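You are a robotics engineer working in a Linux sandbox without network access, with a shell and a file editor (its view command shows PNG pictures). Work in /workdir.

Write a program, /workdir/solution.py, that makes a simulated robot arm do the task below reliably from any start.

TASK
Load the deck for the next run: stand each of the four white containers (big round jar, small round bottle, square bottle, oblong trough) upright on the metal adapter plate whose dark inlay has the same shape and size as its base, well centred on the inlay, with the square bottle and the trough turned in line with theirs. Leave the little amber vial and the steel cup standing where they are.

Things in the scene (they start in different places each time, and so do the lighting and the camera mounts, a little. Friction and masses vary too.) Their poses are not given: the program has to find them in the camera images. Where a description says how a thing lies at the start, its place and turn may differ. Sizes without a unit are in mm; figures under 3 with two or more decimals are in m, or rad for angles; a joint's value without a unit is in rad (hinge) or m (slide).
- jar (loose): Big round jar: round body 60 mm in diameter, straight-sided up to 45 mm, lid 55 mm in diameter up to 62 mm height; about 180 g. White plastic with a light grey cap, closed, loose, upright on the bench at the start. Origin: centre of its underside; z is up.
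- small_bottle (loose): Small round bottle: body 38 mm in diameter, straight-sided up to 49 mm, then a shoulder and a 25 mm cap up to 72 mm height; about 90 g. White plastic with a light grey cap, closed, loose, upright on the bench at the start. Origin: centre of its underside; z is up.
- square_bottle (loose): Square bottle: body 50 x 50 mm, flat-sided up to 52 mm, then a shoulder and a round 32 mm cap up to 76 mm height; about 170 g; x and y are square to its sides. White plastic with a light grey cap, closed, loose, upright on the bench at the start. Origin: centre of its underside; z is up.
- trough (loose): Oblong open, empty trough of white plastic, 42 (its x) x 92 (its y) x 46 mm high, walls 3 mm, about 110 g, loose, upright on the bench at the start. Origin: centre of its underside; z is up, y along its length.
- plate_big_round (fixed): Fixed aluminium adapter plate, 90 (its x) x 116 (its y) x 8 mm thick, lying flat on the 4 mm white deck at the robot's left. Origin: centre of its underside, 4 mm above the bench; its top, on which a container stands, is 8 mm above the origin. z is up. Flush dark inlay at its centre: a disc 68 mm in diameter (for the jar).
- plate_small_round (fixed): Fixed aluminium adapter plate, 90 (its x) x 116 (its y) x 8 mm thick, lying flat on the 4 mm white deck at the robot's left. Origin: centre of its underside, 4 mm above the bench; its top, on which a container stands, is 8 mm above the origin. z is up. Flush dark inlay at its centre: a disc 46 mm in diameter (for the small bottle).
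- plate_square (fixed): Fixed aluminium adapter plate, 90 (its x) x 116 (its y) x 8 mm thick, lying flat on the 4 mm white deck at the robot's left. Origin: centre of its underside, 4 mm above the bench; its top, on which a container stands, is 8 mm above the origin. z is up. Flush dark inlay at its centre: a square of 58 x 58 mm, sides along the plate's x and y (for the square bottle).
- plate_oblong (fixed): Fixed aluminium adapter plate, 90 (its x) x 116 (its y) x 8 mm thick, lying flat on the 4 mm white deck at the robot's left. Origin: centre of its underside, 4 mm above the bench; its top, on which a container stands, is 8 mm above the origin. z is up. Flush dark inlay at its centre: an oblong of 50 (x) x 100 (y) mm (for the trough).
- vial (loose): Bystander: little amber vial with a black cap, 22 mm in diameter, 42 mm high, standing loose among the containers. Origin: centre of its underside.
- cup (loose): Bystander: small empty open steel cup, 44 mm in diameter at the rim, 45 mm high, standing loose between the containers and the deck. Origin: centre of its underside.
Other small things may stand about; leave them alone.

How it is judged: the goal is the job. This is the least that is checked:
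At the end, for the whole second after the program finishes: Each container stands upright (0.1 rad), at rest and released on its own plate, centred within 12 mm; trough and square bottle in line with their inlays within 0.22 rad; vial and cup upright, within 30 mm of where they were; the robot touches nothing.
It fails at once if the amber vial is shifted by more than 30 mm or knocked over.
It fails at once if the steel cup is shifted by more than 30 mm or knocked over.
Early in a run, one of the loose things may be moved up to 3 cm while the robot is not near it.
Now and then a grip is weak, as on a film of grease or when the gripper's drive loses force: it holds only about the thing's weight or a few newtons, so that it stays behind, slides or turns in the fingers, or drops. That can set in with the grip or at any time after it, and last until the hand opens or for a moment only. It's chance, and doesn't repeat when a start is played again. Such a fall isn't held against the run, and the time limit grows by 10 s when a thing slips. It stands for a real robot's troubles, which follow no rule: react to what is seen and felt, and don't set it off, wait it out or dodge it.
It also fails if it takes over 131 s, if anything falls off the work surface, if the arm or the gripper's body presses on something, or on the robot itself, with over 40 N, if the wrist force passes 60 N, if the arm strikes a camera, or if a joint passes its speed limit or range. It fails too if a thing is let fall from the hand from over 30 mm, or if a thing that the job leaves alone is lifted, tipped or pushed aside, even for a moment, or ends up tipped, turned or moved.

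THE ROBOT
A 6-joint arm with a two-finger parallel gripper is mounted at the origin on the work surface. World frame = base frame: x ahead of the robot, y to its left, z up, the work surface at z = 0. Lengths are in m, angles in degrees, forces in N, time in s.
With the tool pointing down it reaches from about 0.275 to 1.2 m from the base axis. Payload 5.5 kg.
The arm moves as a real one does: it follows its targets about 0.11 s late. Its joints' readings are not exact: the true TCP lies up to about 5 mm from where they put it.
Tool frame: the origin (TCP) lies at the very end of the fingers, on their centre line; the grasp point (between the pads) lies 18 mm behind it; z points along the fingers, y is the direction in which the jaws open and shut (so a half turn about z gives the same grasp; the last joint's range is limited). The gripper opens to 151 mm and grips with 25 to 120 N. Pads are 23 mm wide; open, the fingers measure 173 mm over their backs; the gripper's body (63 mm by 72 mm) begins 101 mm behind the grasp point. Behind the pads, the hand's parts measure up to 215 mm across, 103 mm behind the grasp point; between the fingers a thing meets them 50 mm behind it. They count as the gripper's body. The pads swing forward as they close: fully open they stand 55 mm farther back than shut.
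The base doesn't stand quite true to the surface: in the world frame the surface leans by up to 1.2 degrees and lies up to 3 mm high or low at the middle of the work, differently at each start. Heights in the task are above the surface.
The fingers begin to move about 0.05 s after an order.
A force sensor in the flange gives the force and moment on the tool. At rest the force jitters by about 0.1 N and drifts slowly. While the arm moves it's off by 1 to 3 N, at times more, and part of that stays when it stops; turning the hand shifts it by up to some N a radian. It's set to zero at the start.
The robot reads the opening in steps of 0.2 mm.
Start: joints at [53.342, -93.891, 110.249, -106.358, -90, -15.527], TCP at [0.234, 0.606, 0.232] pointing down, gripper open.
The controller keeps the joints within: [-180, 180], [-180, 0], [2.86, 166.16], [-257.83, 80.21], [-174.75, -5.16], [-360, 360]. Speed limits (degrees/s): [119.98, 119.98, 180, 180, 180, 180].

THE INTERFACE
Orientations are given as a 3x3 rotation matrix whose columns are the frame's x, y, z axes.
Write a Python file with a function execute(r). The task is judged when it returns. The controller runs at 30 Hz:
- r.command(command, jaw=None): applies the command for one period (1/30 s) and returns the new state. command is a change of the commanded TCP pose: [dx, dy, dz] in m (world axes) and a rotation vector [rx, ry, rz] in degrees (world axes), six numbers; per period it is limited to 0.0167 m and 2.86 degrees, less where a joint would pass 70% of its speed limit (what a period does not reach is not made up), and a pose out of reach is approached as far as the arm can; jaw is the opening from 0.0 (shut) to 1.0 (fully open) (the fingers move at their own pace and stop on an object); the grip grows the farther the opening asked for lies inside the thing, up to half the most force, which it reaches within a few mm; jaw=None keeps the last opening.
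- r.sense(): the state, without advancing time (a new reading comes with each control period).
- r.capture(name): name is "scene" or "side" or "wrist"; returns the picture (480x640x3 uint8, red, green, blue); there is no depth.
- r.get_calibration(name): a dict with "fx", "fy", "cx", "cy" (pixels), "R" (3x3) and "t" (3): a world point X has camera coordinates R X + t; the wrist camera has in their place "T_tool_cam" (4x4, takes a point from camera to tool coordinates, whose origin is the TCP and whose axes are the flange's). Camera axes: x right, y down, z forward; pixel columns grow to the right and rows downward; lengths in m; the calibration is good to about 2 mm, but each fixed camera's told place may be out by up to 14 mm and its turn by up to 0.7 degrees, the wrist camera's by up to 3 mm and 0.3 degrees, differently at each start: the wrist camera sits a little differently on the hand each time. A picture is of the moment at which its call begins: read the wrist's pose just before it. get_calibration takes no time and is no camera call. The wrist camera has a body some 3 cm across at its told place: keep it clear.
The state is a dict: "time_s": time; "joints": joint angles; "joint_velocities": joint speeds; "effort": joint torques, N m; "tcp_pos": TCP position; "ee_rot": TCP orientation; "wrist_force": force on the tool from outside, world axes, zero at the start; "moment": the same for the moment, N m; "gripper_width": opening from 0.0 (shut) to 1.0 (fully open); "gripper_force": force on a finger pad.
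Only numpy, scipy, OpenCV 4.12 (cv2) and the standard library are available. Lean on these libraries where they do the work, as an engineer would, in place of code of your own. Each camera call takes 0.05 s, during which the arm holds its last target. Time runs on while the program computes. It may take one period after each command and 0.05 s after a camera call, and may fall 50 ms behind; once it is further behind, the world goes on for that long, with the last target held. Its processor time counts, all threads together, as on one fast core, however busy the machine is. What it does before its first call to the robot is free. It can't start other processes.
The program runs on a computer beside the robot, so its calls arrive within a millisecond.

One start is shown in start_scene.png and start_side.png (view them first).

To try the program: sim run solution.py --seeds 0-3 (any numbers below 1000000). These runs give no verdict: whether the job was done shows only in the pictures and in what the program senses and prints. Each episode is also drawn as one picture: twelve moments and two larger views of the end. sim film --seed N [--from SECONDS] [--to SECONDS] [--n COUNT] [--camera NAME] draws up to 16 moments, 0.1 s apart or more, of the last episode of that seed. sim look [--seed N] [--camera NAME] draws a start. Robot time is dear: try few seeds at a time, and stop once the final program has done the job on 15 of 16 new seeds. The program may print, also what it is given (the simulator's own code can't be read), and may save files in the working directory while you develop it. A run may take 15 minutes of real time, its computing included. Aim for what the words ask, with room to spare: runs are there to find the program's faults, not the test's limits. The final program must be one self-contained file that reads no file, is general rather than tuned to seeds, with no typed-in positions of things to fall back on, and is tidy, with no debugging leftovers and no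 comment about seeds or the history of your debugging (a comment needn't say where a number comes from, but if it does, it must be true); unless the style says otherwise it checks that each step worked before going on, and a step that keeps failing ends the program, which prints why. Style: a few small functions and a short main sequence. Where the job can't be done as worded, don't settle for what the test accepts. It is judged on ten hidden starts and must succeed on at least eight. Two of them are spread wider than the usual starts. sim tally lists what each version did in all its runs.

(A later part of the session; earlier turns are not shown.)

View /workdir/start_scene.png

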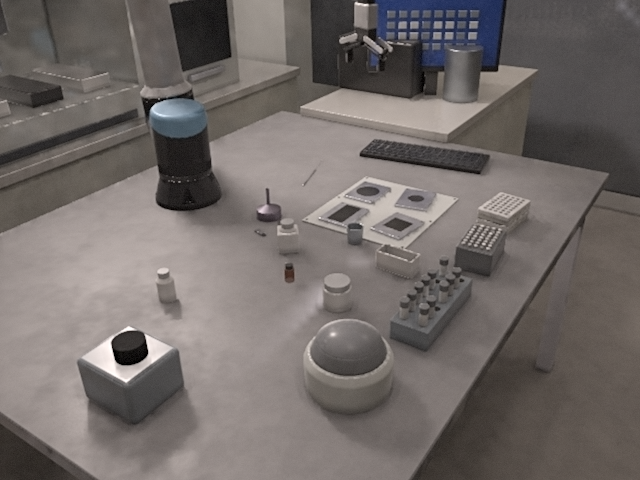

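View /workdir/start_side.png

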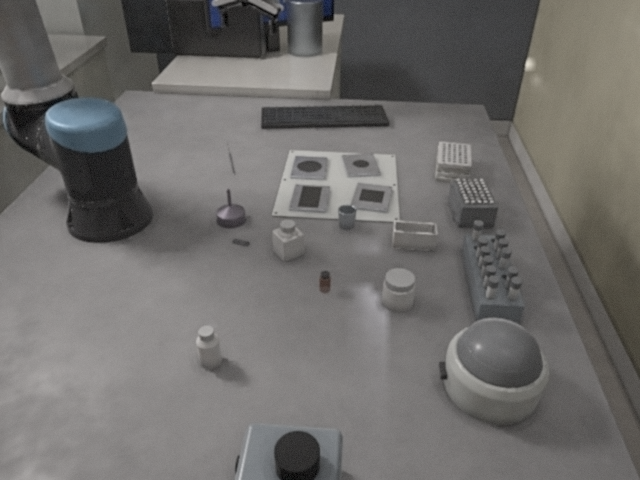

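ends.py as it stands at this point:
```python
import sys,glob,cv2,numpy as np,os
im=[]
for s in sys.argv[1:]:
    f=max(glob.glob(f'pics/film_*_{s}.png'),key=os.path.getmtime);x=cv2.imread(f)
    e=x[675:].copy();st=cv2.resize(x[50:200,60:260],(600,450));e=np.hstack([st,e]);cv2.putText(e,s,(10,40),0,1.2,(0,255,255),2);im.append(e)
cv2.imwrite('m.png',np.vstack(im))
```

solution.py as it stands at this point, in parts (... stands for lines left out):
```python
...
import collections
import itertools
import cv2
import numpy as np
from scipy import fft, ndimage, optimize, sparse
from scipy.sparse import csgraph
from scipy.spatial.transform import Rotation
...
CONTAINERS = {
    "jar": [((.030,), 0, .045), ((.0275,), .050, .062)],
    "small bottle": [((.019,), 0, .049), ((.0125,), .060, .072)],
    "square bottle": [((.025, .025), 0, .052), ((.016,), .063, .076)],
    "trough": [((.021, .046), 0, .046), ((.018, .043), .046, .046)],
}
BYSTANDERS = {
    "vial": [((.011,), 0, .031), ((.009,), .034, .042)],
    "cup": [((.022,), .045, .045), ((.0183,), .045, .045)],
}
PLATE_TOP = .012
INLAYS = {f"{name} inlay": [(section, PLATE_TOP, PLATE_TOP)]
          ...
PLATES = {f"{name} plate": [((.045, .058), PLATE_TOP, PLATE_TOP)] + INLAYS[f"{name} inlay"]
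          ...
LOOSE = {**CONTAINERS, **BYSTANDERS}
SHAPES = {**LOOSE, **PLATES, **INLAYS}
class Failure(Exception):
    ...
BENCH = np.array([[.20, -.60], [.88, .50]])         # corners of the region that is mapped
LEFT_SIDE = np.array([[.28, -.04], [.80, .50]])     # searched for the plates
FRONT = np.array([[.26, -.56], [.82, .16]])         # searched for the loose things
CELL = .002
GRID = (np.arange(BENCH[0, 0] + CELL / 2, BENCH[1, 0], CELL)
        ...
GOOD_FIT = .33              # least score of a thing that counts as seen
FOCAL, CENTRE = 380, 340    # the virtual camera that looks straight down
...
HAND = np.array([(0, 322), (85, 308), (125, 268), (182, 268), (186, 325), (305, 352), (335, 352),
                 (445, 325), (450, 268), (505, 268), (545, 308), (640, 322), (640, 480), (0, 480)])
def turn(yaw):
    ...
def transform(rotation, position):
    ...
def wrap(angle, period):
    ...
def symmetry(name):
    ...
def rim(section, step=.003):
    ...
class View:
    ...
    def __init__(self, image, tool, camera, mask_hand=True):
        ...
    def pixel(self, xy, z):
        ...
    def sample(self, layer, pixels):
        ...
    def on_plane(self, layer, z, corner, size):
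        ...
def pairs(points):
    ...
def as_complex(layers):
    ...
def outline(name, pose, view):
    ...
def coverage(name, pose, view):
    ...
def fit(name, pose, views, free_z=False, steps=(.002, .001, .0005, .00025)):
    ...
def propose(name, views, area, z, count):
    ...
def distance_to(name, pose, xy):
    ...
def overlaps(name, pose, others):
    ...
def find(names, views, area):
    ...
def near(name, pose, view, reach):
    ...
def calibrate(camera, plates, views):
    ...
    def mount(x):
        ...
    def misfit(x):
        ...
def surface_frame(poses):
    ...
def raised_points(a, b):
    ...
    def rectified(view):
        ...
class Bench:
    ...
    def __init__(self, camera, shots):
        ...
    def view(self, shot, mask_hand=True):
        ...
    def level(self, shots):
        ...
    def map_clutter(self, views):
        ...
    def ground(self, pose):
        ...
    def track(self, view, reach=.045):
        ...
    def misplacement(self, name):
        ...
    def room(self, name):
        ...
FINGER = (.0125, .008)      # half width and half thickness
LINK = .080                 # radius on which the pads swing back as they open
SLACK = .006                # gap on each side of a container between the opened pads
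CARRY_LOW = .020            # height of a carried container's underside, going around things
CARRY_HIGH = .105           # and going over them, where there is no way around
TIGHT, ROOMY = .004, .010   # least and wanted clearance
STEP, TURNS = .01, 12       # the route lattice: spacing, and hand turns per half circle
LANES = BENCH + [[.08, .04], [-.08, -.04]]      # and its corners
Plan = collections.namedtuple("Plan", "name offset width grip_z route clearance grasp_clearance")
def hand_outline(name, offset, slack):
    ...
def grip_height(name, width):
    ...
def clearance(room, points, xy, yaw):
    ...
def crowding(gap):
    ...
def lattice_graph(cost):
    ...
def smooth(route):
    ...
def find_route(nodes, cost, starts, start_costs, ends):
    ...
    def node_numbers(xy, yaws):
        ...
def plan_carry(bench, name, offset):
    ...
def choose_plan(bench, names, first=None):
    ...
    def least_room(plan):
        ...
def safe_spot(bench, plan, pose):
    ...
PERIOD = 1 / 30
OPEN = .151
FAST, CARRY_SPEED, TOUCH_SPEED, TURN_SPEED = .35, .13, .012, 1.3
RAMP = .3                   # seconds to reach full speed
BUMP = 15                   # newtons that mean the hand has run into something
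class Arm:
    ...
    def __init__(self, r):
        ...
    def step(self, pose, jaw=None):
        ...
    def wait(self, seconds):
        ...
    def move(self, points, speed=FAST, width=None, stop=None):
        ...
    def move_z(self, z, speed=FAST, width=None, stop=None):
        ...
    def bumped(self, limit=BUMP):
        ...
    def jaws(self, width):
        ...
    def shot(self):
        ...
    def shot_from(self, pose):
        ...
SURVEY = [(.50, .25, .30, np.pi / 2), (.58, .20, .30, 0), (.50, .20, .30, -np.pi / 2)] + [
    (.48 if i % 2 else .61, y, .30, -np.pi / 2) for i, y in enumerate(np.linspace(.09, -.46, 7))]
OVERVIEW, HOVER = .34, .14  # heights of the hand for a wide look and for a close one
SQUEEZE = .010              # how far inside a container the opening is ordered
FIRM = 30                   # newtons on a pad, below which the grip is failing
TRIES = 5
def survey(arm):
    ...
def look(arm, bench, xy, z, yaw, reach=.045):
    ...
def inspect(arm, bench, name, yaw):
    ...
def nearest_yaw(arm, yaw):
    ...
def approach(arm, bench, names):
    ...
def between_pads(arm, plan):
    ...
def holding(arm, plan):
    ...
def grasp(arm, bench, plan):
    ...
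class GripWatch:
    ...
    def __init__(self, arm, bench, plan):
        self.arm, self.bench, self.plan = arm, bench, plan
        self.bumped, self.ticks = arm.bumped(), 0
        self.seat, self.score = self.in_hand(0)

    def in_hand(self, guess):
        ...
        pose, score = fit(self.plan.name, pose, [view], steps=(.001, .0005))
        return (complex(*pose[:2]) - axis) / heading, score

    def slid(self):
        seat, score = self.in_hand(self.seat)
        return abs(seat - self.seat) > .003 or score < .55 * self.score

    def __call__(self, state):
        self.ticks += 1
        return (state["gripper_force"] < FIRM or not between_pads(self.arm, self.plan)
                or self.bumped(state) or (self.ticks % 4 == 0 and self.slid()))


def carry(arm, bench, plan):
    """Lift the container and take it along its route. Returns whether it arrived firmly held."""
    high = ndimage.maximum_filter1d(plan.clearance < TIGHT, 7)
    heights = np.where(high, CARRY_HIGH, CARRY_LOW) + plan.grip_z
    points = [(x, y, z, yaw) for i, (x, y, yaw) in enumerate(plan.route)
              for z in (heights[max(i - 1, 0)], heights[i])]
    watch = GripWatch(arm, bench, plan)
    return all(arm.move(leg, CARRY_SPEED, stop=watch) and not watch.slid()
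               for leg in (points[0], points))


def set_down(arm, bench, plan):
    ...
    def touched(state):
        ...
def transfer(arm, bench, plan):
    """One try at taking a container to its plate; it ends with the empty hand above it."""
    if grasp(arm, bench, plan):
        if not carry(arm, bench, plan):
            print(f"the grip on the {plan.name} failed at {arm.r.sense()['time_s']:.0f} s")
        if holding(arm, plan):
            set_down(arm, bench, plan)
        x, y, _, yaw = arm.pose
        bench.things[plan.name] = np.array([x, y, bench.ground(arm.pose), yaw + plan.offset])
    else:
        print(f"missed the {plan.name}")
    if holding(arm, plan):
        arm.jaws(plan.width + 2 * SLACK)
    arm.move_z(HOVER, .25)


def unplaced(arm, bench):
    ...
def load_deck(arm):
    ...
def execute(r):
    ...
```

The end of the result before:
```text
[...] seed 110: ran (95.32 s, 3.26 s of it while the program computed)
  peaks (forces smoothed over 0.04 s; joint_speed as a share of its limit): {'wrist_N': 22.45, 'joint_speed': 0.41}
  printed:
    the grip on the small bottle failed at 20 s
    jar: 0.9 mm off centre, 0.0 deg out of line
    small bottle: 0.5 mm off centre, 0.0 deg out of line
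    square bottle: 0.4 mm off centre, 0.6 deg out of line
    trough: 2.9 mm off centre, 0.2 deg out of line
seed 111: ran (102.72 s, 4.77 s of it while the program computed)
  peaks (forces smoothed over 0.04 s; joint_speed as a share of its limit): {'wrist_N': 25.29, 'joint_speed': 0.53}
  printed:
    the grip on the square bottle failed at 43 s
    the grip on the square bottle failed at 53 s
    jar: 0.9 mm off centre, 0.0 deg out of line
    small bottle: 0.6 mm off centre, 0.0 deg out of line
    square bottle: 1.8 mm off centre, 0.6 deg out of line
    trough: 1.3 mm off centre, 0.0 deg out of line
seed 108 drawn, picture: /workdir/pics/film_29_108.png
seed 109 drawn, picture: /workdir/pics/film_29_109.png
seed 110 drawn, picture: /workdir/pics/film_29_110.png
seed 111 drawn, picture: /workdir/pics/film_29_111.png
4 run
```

```bash
cd /workdir; python3 ends.py 108 109 110 111; sim film --seed 111 --from 41 --to 44 --n 12 --camera wrist; sim film --seed 111 --from 51 --to 54 --n 12 --camera wrist; python3 -c "
import cv2,glob,numpy as np
cv2.imwrite('m0.png',np.vstack([cv2.imread(f) for f in sorted(glob.glob('pics/part_*_111.png'))]))"
```

View /workdir/m.png

View /workdir/m0.png

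```text
picture: /workdir/pics/part_3_111.png
picture: /workdir/pics/part_4_111.png
```

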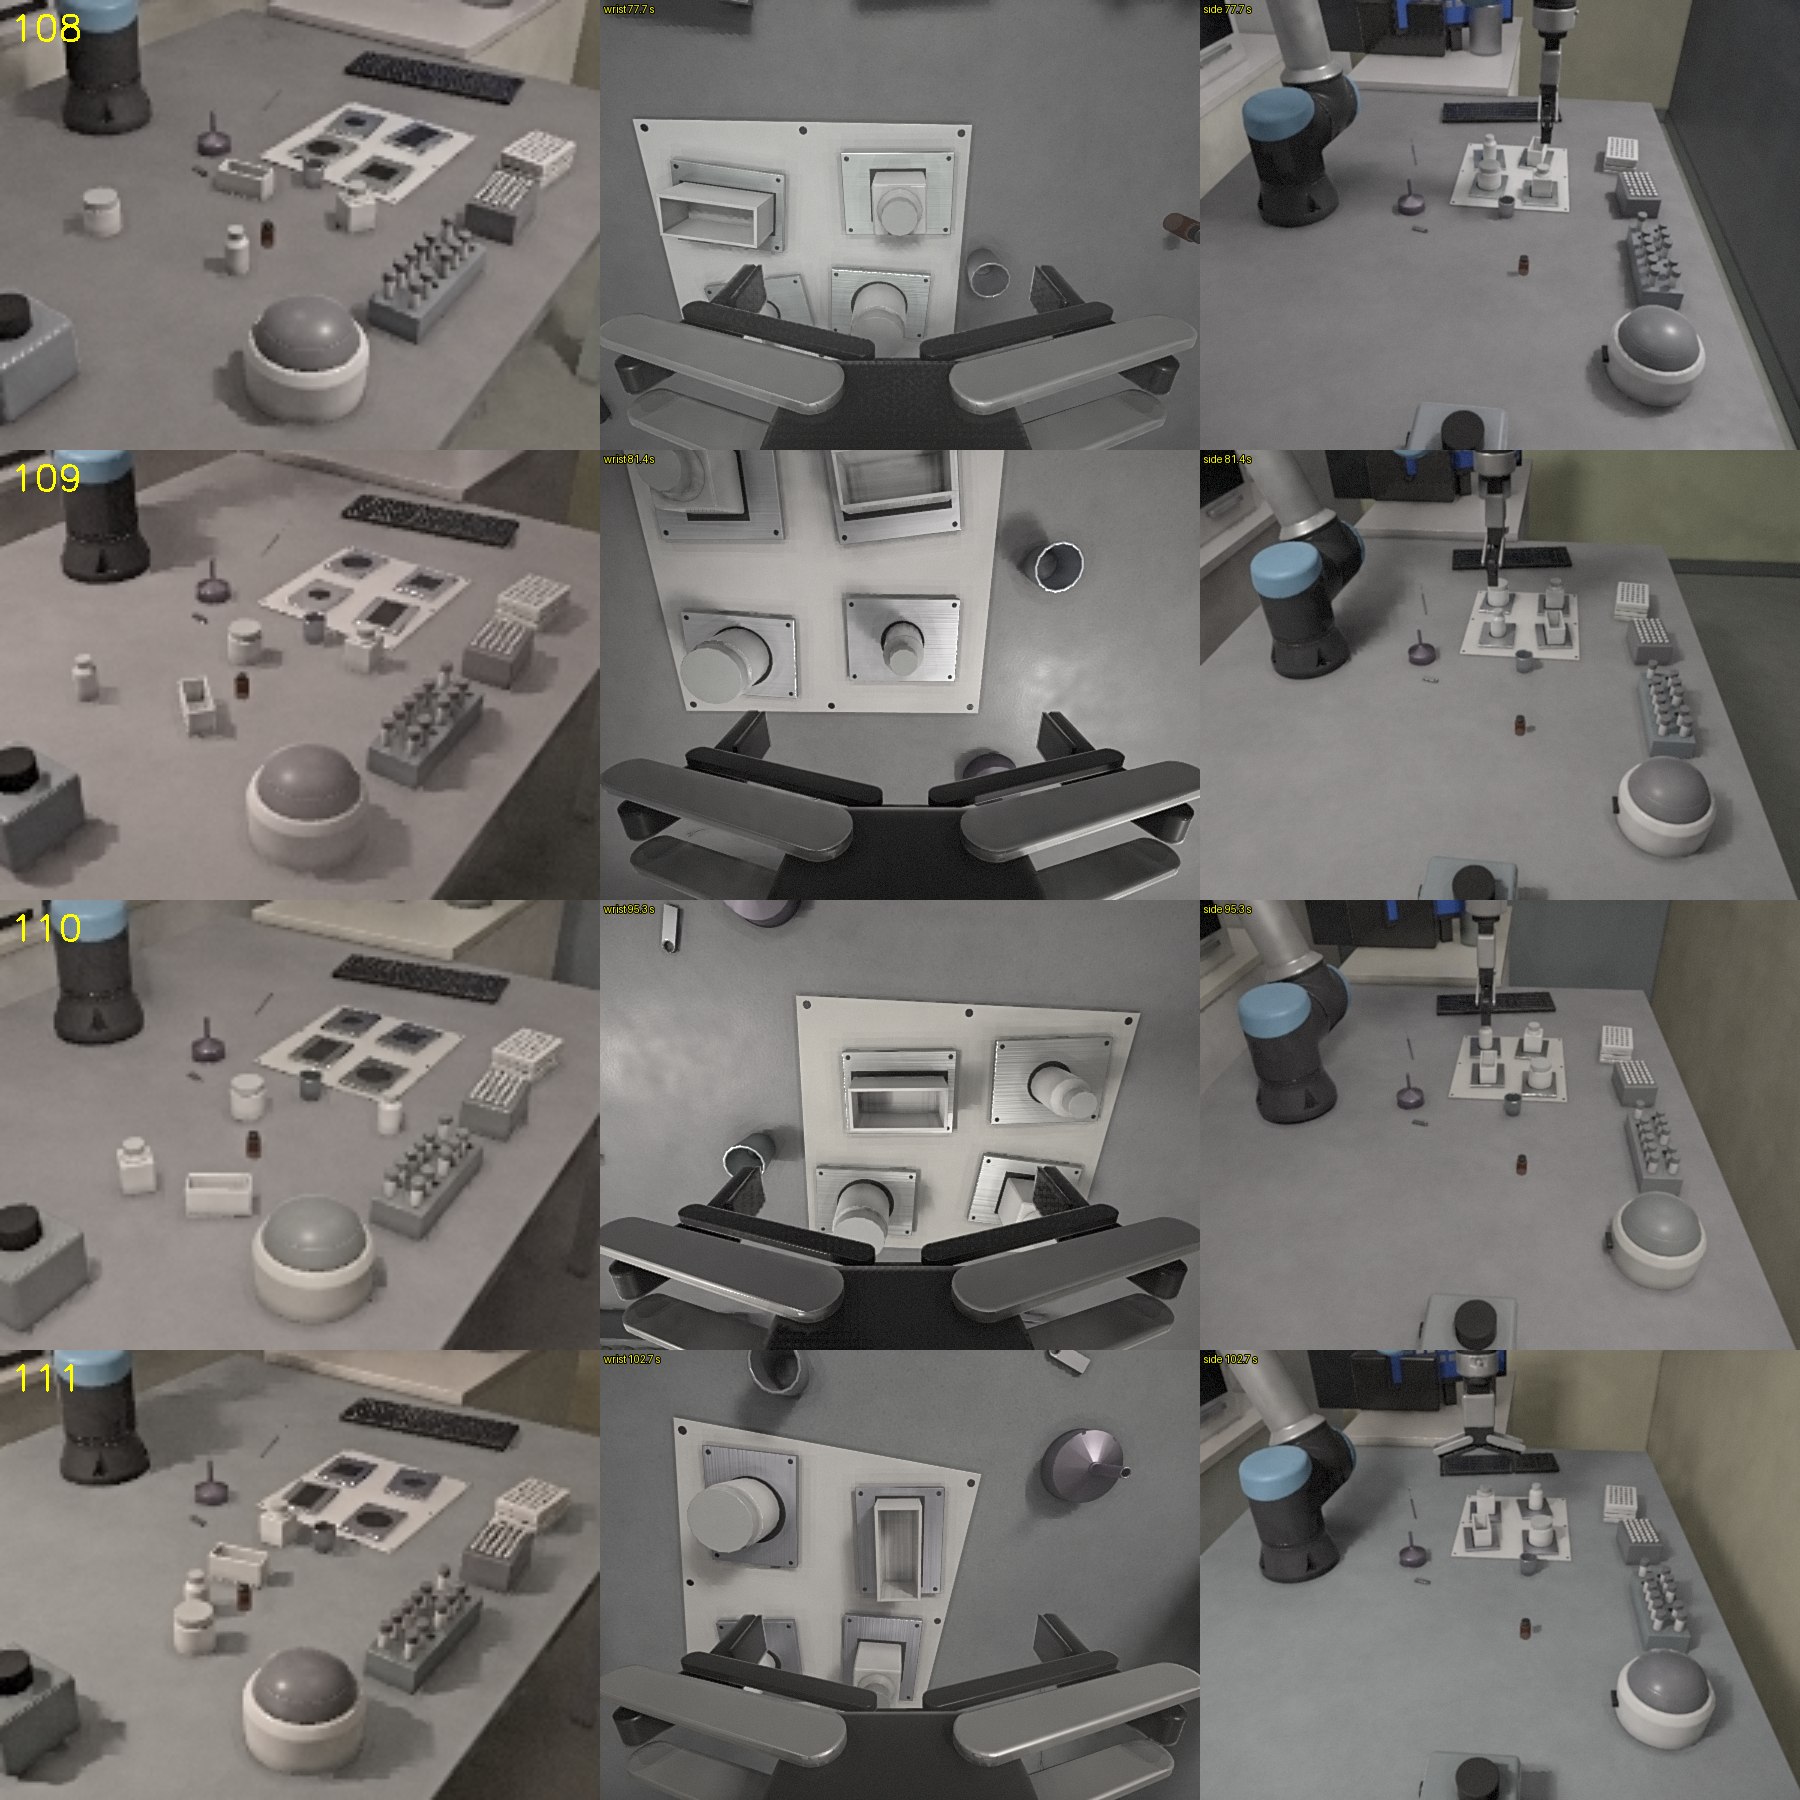

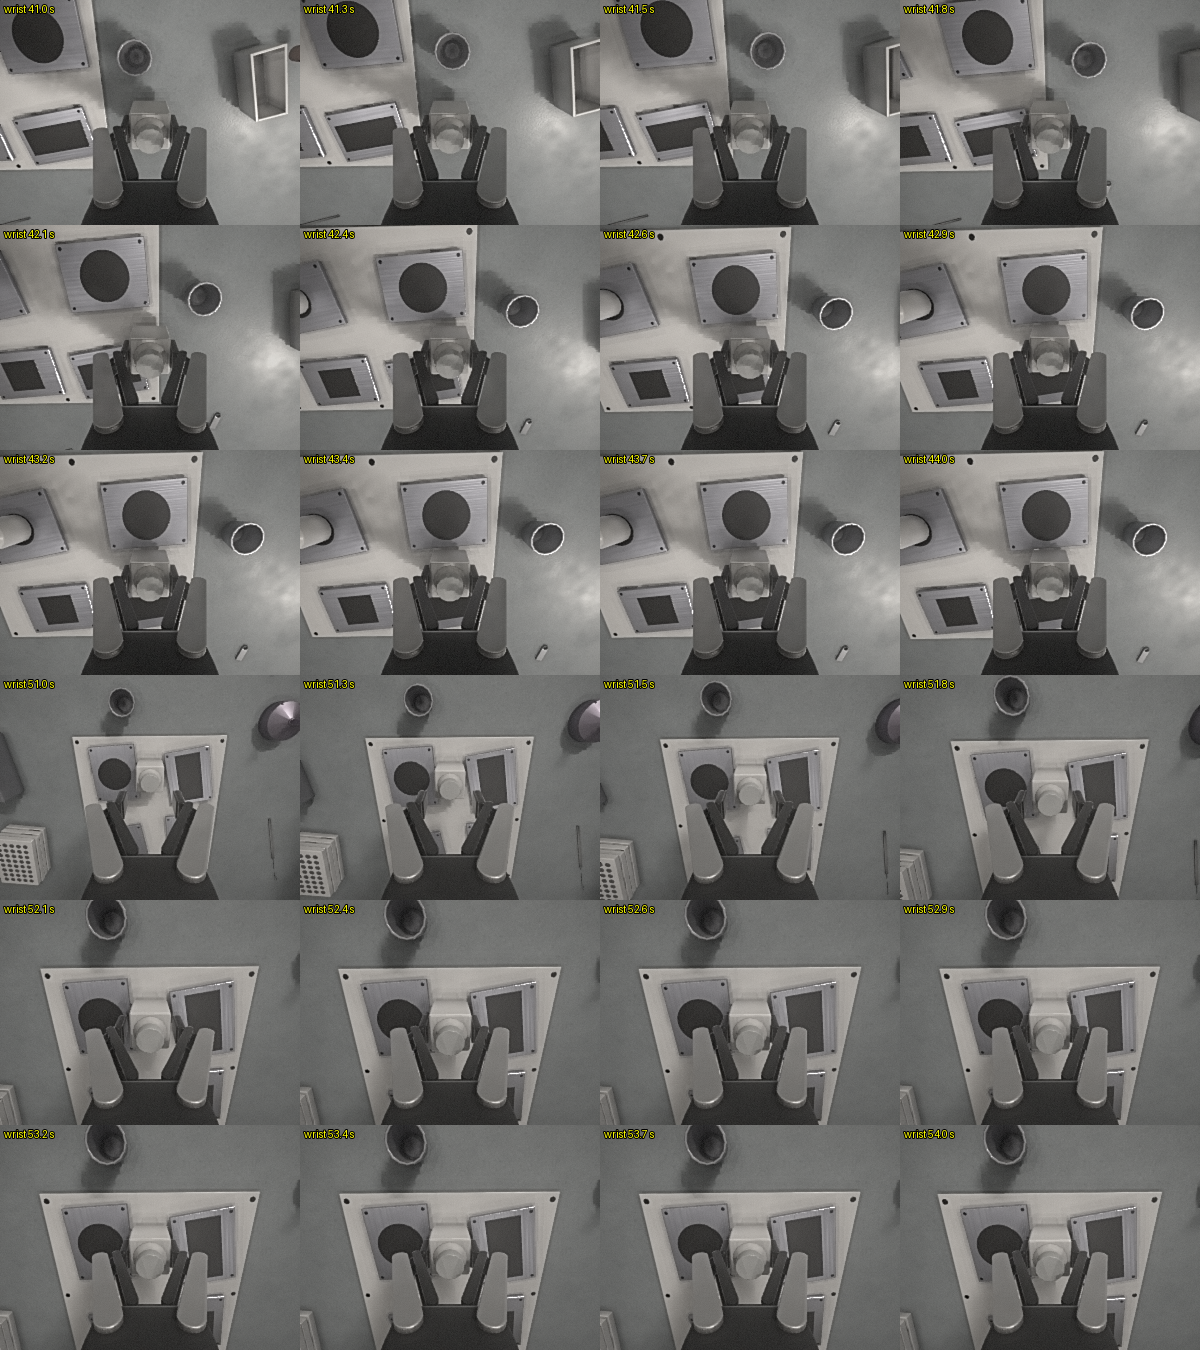

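```bash
cd /workdir; cat > t10.py <<'E'
import pickle,numpy as np
for f in range(10):
    L=pickle.load(open(f'runs/{f}.pkl','rb'));S=L['states'];T=np.array([s['time_s'] for s in S])
    ev=[e.split() for e in L['ev'] if e.split()[1] in('grasp','carry')];o=[]
    for g,c in zip(ev[::2],ev[1::2]):
        if c[2]!='True': continue
        t0,t1=float(g[0]),float(c[0]);W=[w for w in L['watch'] if t0-.1<=w[0]<=t1+.1]
        ts=L['shots'][W[0][3]][0];k=(T>ts['time_s'])&(T<t1-.05)
        F=np.array([s['wrist_force'] for s in S])[k];G=np.array([s['gripper_force'] for s in S])[k]
        o.append(f"{W[0][1][:3]} dF{np.linalg.norm(F-ts['wrist_force'],axis=1).max():4.1f} g{G.min():.0f} seat{max(abs(w[2][0]-W[0][2][0]) for w in W)*1e3:.1f} sc{min(w[2][1] for w in W)/W[0][2][1]:.2f} |")
    print(f,*o)
E
python3 t10.py
```

```text
0 tro dF 9.0 g62 seat0.0 sc0.87 | sma dF 7.6 g61 seat0.7 sc0.86 | squ dF 8.4 g36 seat1.0 sc0.73 | jar dF12.1 g63 seat0.0 sc1.00 |
1 sma dF 7.2 g61 seat0.5 sc0.94 | squ dF 7.9 g63 seat1.1 sc0.86 | jar dF10.0 g64 seat0.5 sc0.90 | tro dF 7.3 g63 seat0.5 sc0.99 |
2 jar dF13.0 g63 seat0.5 sc0.93 | tro dF 8.0 g62 seat0.5 sc0.88 | squ dF 7.8 g63 seat0.5 sc0.89 | sma dF 7.3 g61 seat0.5 sc1.00 |
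3 squ dF 7.6 g64 seat0.7 sc0.84 | sma dF 9.7 g61 seat0.5 sc0.88 | tro dF 7.6 g6 seat1.6 sc0.96 | jar dF13.1 g63 seat0.0 sc0.94 |
4 sma dF 9.1 g61 seat0.7 sc0.94 | tro dF 8.5 g61 seat0.5 sc0.89 | squ dF 8.3 g63 seat0.0 sc0.97 | jar dF10.9 g64 seat0.5 sc0.96 |
5 squ dF 7.7 g63 seat0.5 sc0.88 | jar dF11.4 g63 seat0.5 sc0.87 | sma dF 7.3 g61 seat0.5 sc0.89 | tro dF 9.2 g62 seat0.5 sc0.91 |
6 tro dF 8.0 g61 seat0.0 sc0.95 | sma dF 7.2 g61 seat0.5 sc0.86 | jar dF10.3 g64 seat0.0 sc1.00 | squ dF 8.4 g63 seat0.5 sc0.83 |
7 squ dF 7.8 g63 seat0.5 sc0.92 | sma dF 8.6 g61 seat0.0 sc0.82 | jar dF11.4 g63 seat0.0 sc0.78 | tro dF 8.3 g61 seat0.7 sc0.84 |
8 tro dF 8.1 g62 seat0.5 sc0.91 | sma dF 7.2 g61 seat0.5 sc0.87 | jar dF11.3 g64 seat0.5 sc0.75 | squ dF 7.5 g63 seat0.5 sc0.84 |
9 sma dF 6.0 g61 seat0.5 sc0.80 | jar dF 7.9 g64 seat0.5 sc0.91 | squ dF 8.1 g32 seat1.0 sc0.92 | tro dF 7.7 g73 seat0.5 sc0.94 |
```

```bash
cd /workdir; python3 - <<'E'
s=open('solution.py').read()
def rep(a,b):
    global s
    assert a in s,a
    s=s.replace(a,b)
rep('''        self.bumped, self.ticks = arm.bumped(), 0
''','''        # Closing presses the container on the surface, so lifting it changes the force a good deal.
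        self.bumped, self.ticks, self.trouble = arm.bumped(2 * BUMP), 0, None
''')
a=s.index("    def __call__(self, state):");b=s.index("def carry(")
s=s[:a]+'''    def __call__(self, state, look_now=False):
        self.ticks += 1
        if state["gripper_force"] < FIRM or not between_pads(self.arm, self.plan):
            self.trouble = "the grip gave way"
        elif self.bumped(state):
            self.trouble = "it ran into something"
        elif (look_now or self.ticks % 4 == 0) and self.slid():
            self.trouble = "it slid in the fingers"
        return self.trouble is not None


'''+s[b:]
rep("Returns whether it arrived firmly held.","Returns what went wrong, if anything.")
rep('''    return all(arm.move(leg, CARRY_SPEED, stop=watch) and not watch.slid()
               for leg in (points[0], points))
''','''    for leg in (points[0], points):
        if not arm.move(leg, CARRY_SPEED, stop=watch) or watch(arm.r.sense(), look_now=True):
            break
        watch.bumped = arm.bumped()
    return watch.trouble
''')
rep('''        if not carry(arm, bench, plan):
            print(f"the grip on the {plan.name} failed at {arm.r.sense()['time_s']:.0f} s")
''','''        if trouble := carry(arm, bench, plan):
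            print(f"carrying the {plan.name} at {arm.r.sense()['time_s']:.0f} s: {trouble}")
''')
open('solution.py','w').write(s)
E
sed -n '/^class GripWatch/,$p' solution.py; sim run solution.py --seeds 200-203;  python3 ends.py 200 201 202 203
```

View /workdir/m.png

```text
class GripWatch:
    """A stop test for carrying: tells from the pads, the wrist and the camera that the grip fails."""

    def __init__(self, arm, bench, plan):
        self.arm, self.bench, self.plan = arm, bench, plan
        # Closing presses the container on the surface, so lifting it changes the force a good deal.
        self.bumped, self.ticks, self.trouble = arm.bumped(2 * BUMP), 0, None
        self.seat, self.score = self.in_hand(0)

    def in_hand(self, guess):
        """Where the container appears, from the hand's axis and in hand axes, and its score."""
        view = self.bench.view(self.arm.shot(), mask_hand=False)
        heading, axis = complex(*view.tool[:2, 0]), complex(*view.tool[:2, 3])
        xy, z = axis + guess * heading, view.tool[2, 3] - self.plan.grip_z
        pose = [xy.real, xy.imag, z, np.angle(heading) + self.plan.offset]
        pose, score = fit(self.plan.name, pose, [view], steps=(.001, .0005))
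        return (complex(*pose[:2]) - axis) / heading, score

    def slid(self):
        seat, score = self.in_hand(self.seat)
        return abs(seat - self.seat) > .003 or score < .55 * self.score

    def __call__(self, state, look_now=False):
        self.ticks += 1
        if state["gripper_force"] < FIRM or not between_pads(self.arm, self.plan):
            self.trouble = "the grip gave way"
        elif self.bumped(state):
            self.trouble = "it ran into something"
        elif (look_now or self.ticks % 4 == 0) and self.slid():
            self.trouble = "it slid in the fingers"
        return self.trouble is not None


def carry(arm, bench, plan):
    """Lift the container and take it along its route. Returns what went wrong, if anything."""
    high = ndimage.maximum_filter1d(plan.clearance < TIGHT, 7)
    heights = np.where(high, CARRY_HIGH, CARRY_LOW) + plan.grip_z
    points = [(x, y, z, yaw) for i, (x, y, yaw) in enumerate(plan.route)
              for z in (heights[max(i - 1, 0)], heights[i])]
    watch = GripWatch(arm, bench, plan)
    for leg in (points[0], points):
        if not arm.move(leg, CARRY_SPEED, stop=watch) or watch(arm.r.sense(), look_now=True):
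            break
        watch.bumped = arm.bumped()
    return watch.trouble


def set_down(arm, bench, plan):
    """Lower the container at the nearest safe spot until it is felt to stand."""
    arm.move([*safe_spot(bench, plan, arm.pose), *arm.pose[2:]], .05, stop=arm.bumped())
    floor = bench.ground(arm.pose) + plan.grip_z
    arm.move_z(min(arm.pose[2], floor + .035), .10, stop=arm.bumped())
    rest = arm.wait(.1)["wrist_force"][2]

    def touched(state):
        return state["wrist_force"][2] - rest > 3.5

    while not arm.move_z(floor - .006, TOUCH_SPEED, stop=touched):
        if touched(arm.wait(.1)):       # a jolt passes; the surface goes on pushing back
            break


def transfer(arm, bench, plan):
    """One try at taking a container to its plate; it ends with the empty hand above it."""
    if grasp(arm, bench, plan):
        if trouble := carry(arm, bench, plan):
            print(f"carrying the {plan.name} at {arm.r.sense()['time_s']:.0f} s: {trouble}")
        if holding(arm, plan):
            set_down(arm, bench, plan)
        x, y, _, yaw = arm.pose
        bench.things[plan.name] = np.array([x, y, bench.ground(arm.pose), yaw + plan.offset])
    else:
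        print(f"missed the {plan.name}")
    if holding(arm, plan):
        arm.jaws(plan.width + 2 * SLACK)
    arm.move_z(HOVER, .25)


def unplaced(arm, bench):
    """The containers not yet well centred and in line; less strict once time runs short."""
    limits = (.004, .06) if arm.r.sense()["time_s"] < 110 else (.008, .14)
    return [name for name in CONTAINERS if np.any(np.greater(bench.misplacement(name), limits))]


def load_deck(arm):
    bench = survey(arm)
    arm.frame, tries = bench.frame, collections.Counter()
    while names := unplaced(arm, bench):
        plan = approach(arm, bench, names)
        tries[plan.name] += 1
        if tries[plan.name] > TRIES:
            raise Failure(f"the {plan.name} is not on its inlay after {TRIES} tries")
        transfer(arm, bench, plan)
        inspect(arm, bench, plan.name, arm.pose[3])
    for name in CONTAINERS:
        offset, angle = bench.misplacement(name)
        print(f"{name}: {offset * 1000:.1f} mm off centre, {np.degrees(angle):.1f} deg out of line")


def execute(r):
    try:
        load_deck(Arm(r))
    except Failure as failure:
        print("stopped:", failure)
seed 200: ran (91.57 s, 2.87 s of it while the program computed)
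  peaks (forces smoothed over 0.04 s; joint_speed as a share of its limit): {'wrist_N': 25.19, 'joint_speed': 0.43}
  printed:
    carrying the trough at 73 s: the grip gave way
    jar: 1.8 mm off centre, 0.0 deg out of line
    small bottle: 1.1 mm off centre, 0.0 deg out of line
    square bottle: 1.3 mm off centre, 0.6 deg out of line
    trough: 1.2 mm off centre, 0.3 deg out of line
seed 201: ran (85.23 s, 3.07 s of it while the program computed)
  peaks (forces smoothed over 0.04 s; joint_speed as a share of its limit): {'wrist_N': 20.24, 'joint_speed': 0.45}
  printed:
    carrying the trough at 20 s: the grip gave way
    jar: 1.6 mm off centre, 0.0 deg out of line
    small bottle: 0.6 mm off centre, 0.0 deg out of line
    square bottle: 2.0 mm off centre, 1.1 deg out of line
    trough: 2.3 mm off centre, 0.3 deg out of line
seed 202: ran (91.07 s, 2.92 s of it while the program computed)
  peaks (forces smoothed over 0.04 s; joint_speed as a share of its limit): {'wrist_N': 22.41, 'joint_speed': 0.41}
  printed:
    carrying the trough at 53 s: the grip gave way
    jar: 2.5 mm off centre, 0.0 deg out of line
    small bottle: 1.5 mm off centre, 0.0 deg out of line
    square bottle: 2.4 mm off centre, 0.6 deg out of line
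    trough: 2.0 mm off centre, 0.2 deg out of line
seed 203: ran (96.61 s, 3.32 s of it while the program computed)
  peaks (forces smoothed over 0.04 s; joint_speed as a share of its limit): {'wrist_N': 20.22, 'joint_speed': 0.42}
  printed:
    carrying the small bottle at 21 s: the grip gave way
    carrying the trough at 49 s: the grip gave way
    jar: 0.8 mm off centre, 0.0 deg out of line
    small bottle: 0.6 mm off centre, 0.0 deg out of line
    square bottle: 0.7 mm off centre, 0.0 deg out of line
    trough: 1.3 mm off centre, 0.0 deg out of line
seed 200 drawn, picture: /workdir/pics/film_33_200.png
seed 201 drawn, picture: /workdir/pics/film_33_201.png
seed 202 drawn, picture: /workdir/pics/film_33_202.png
seed 203 drawn, picture: /workdir/pics/film_33_203.png
4 run
```

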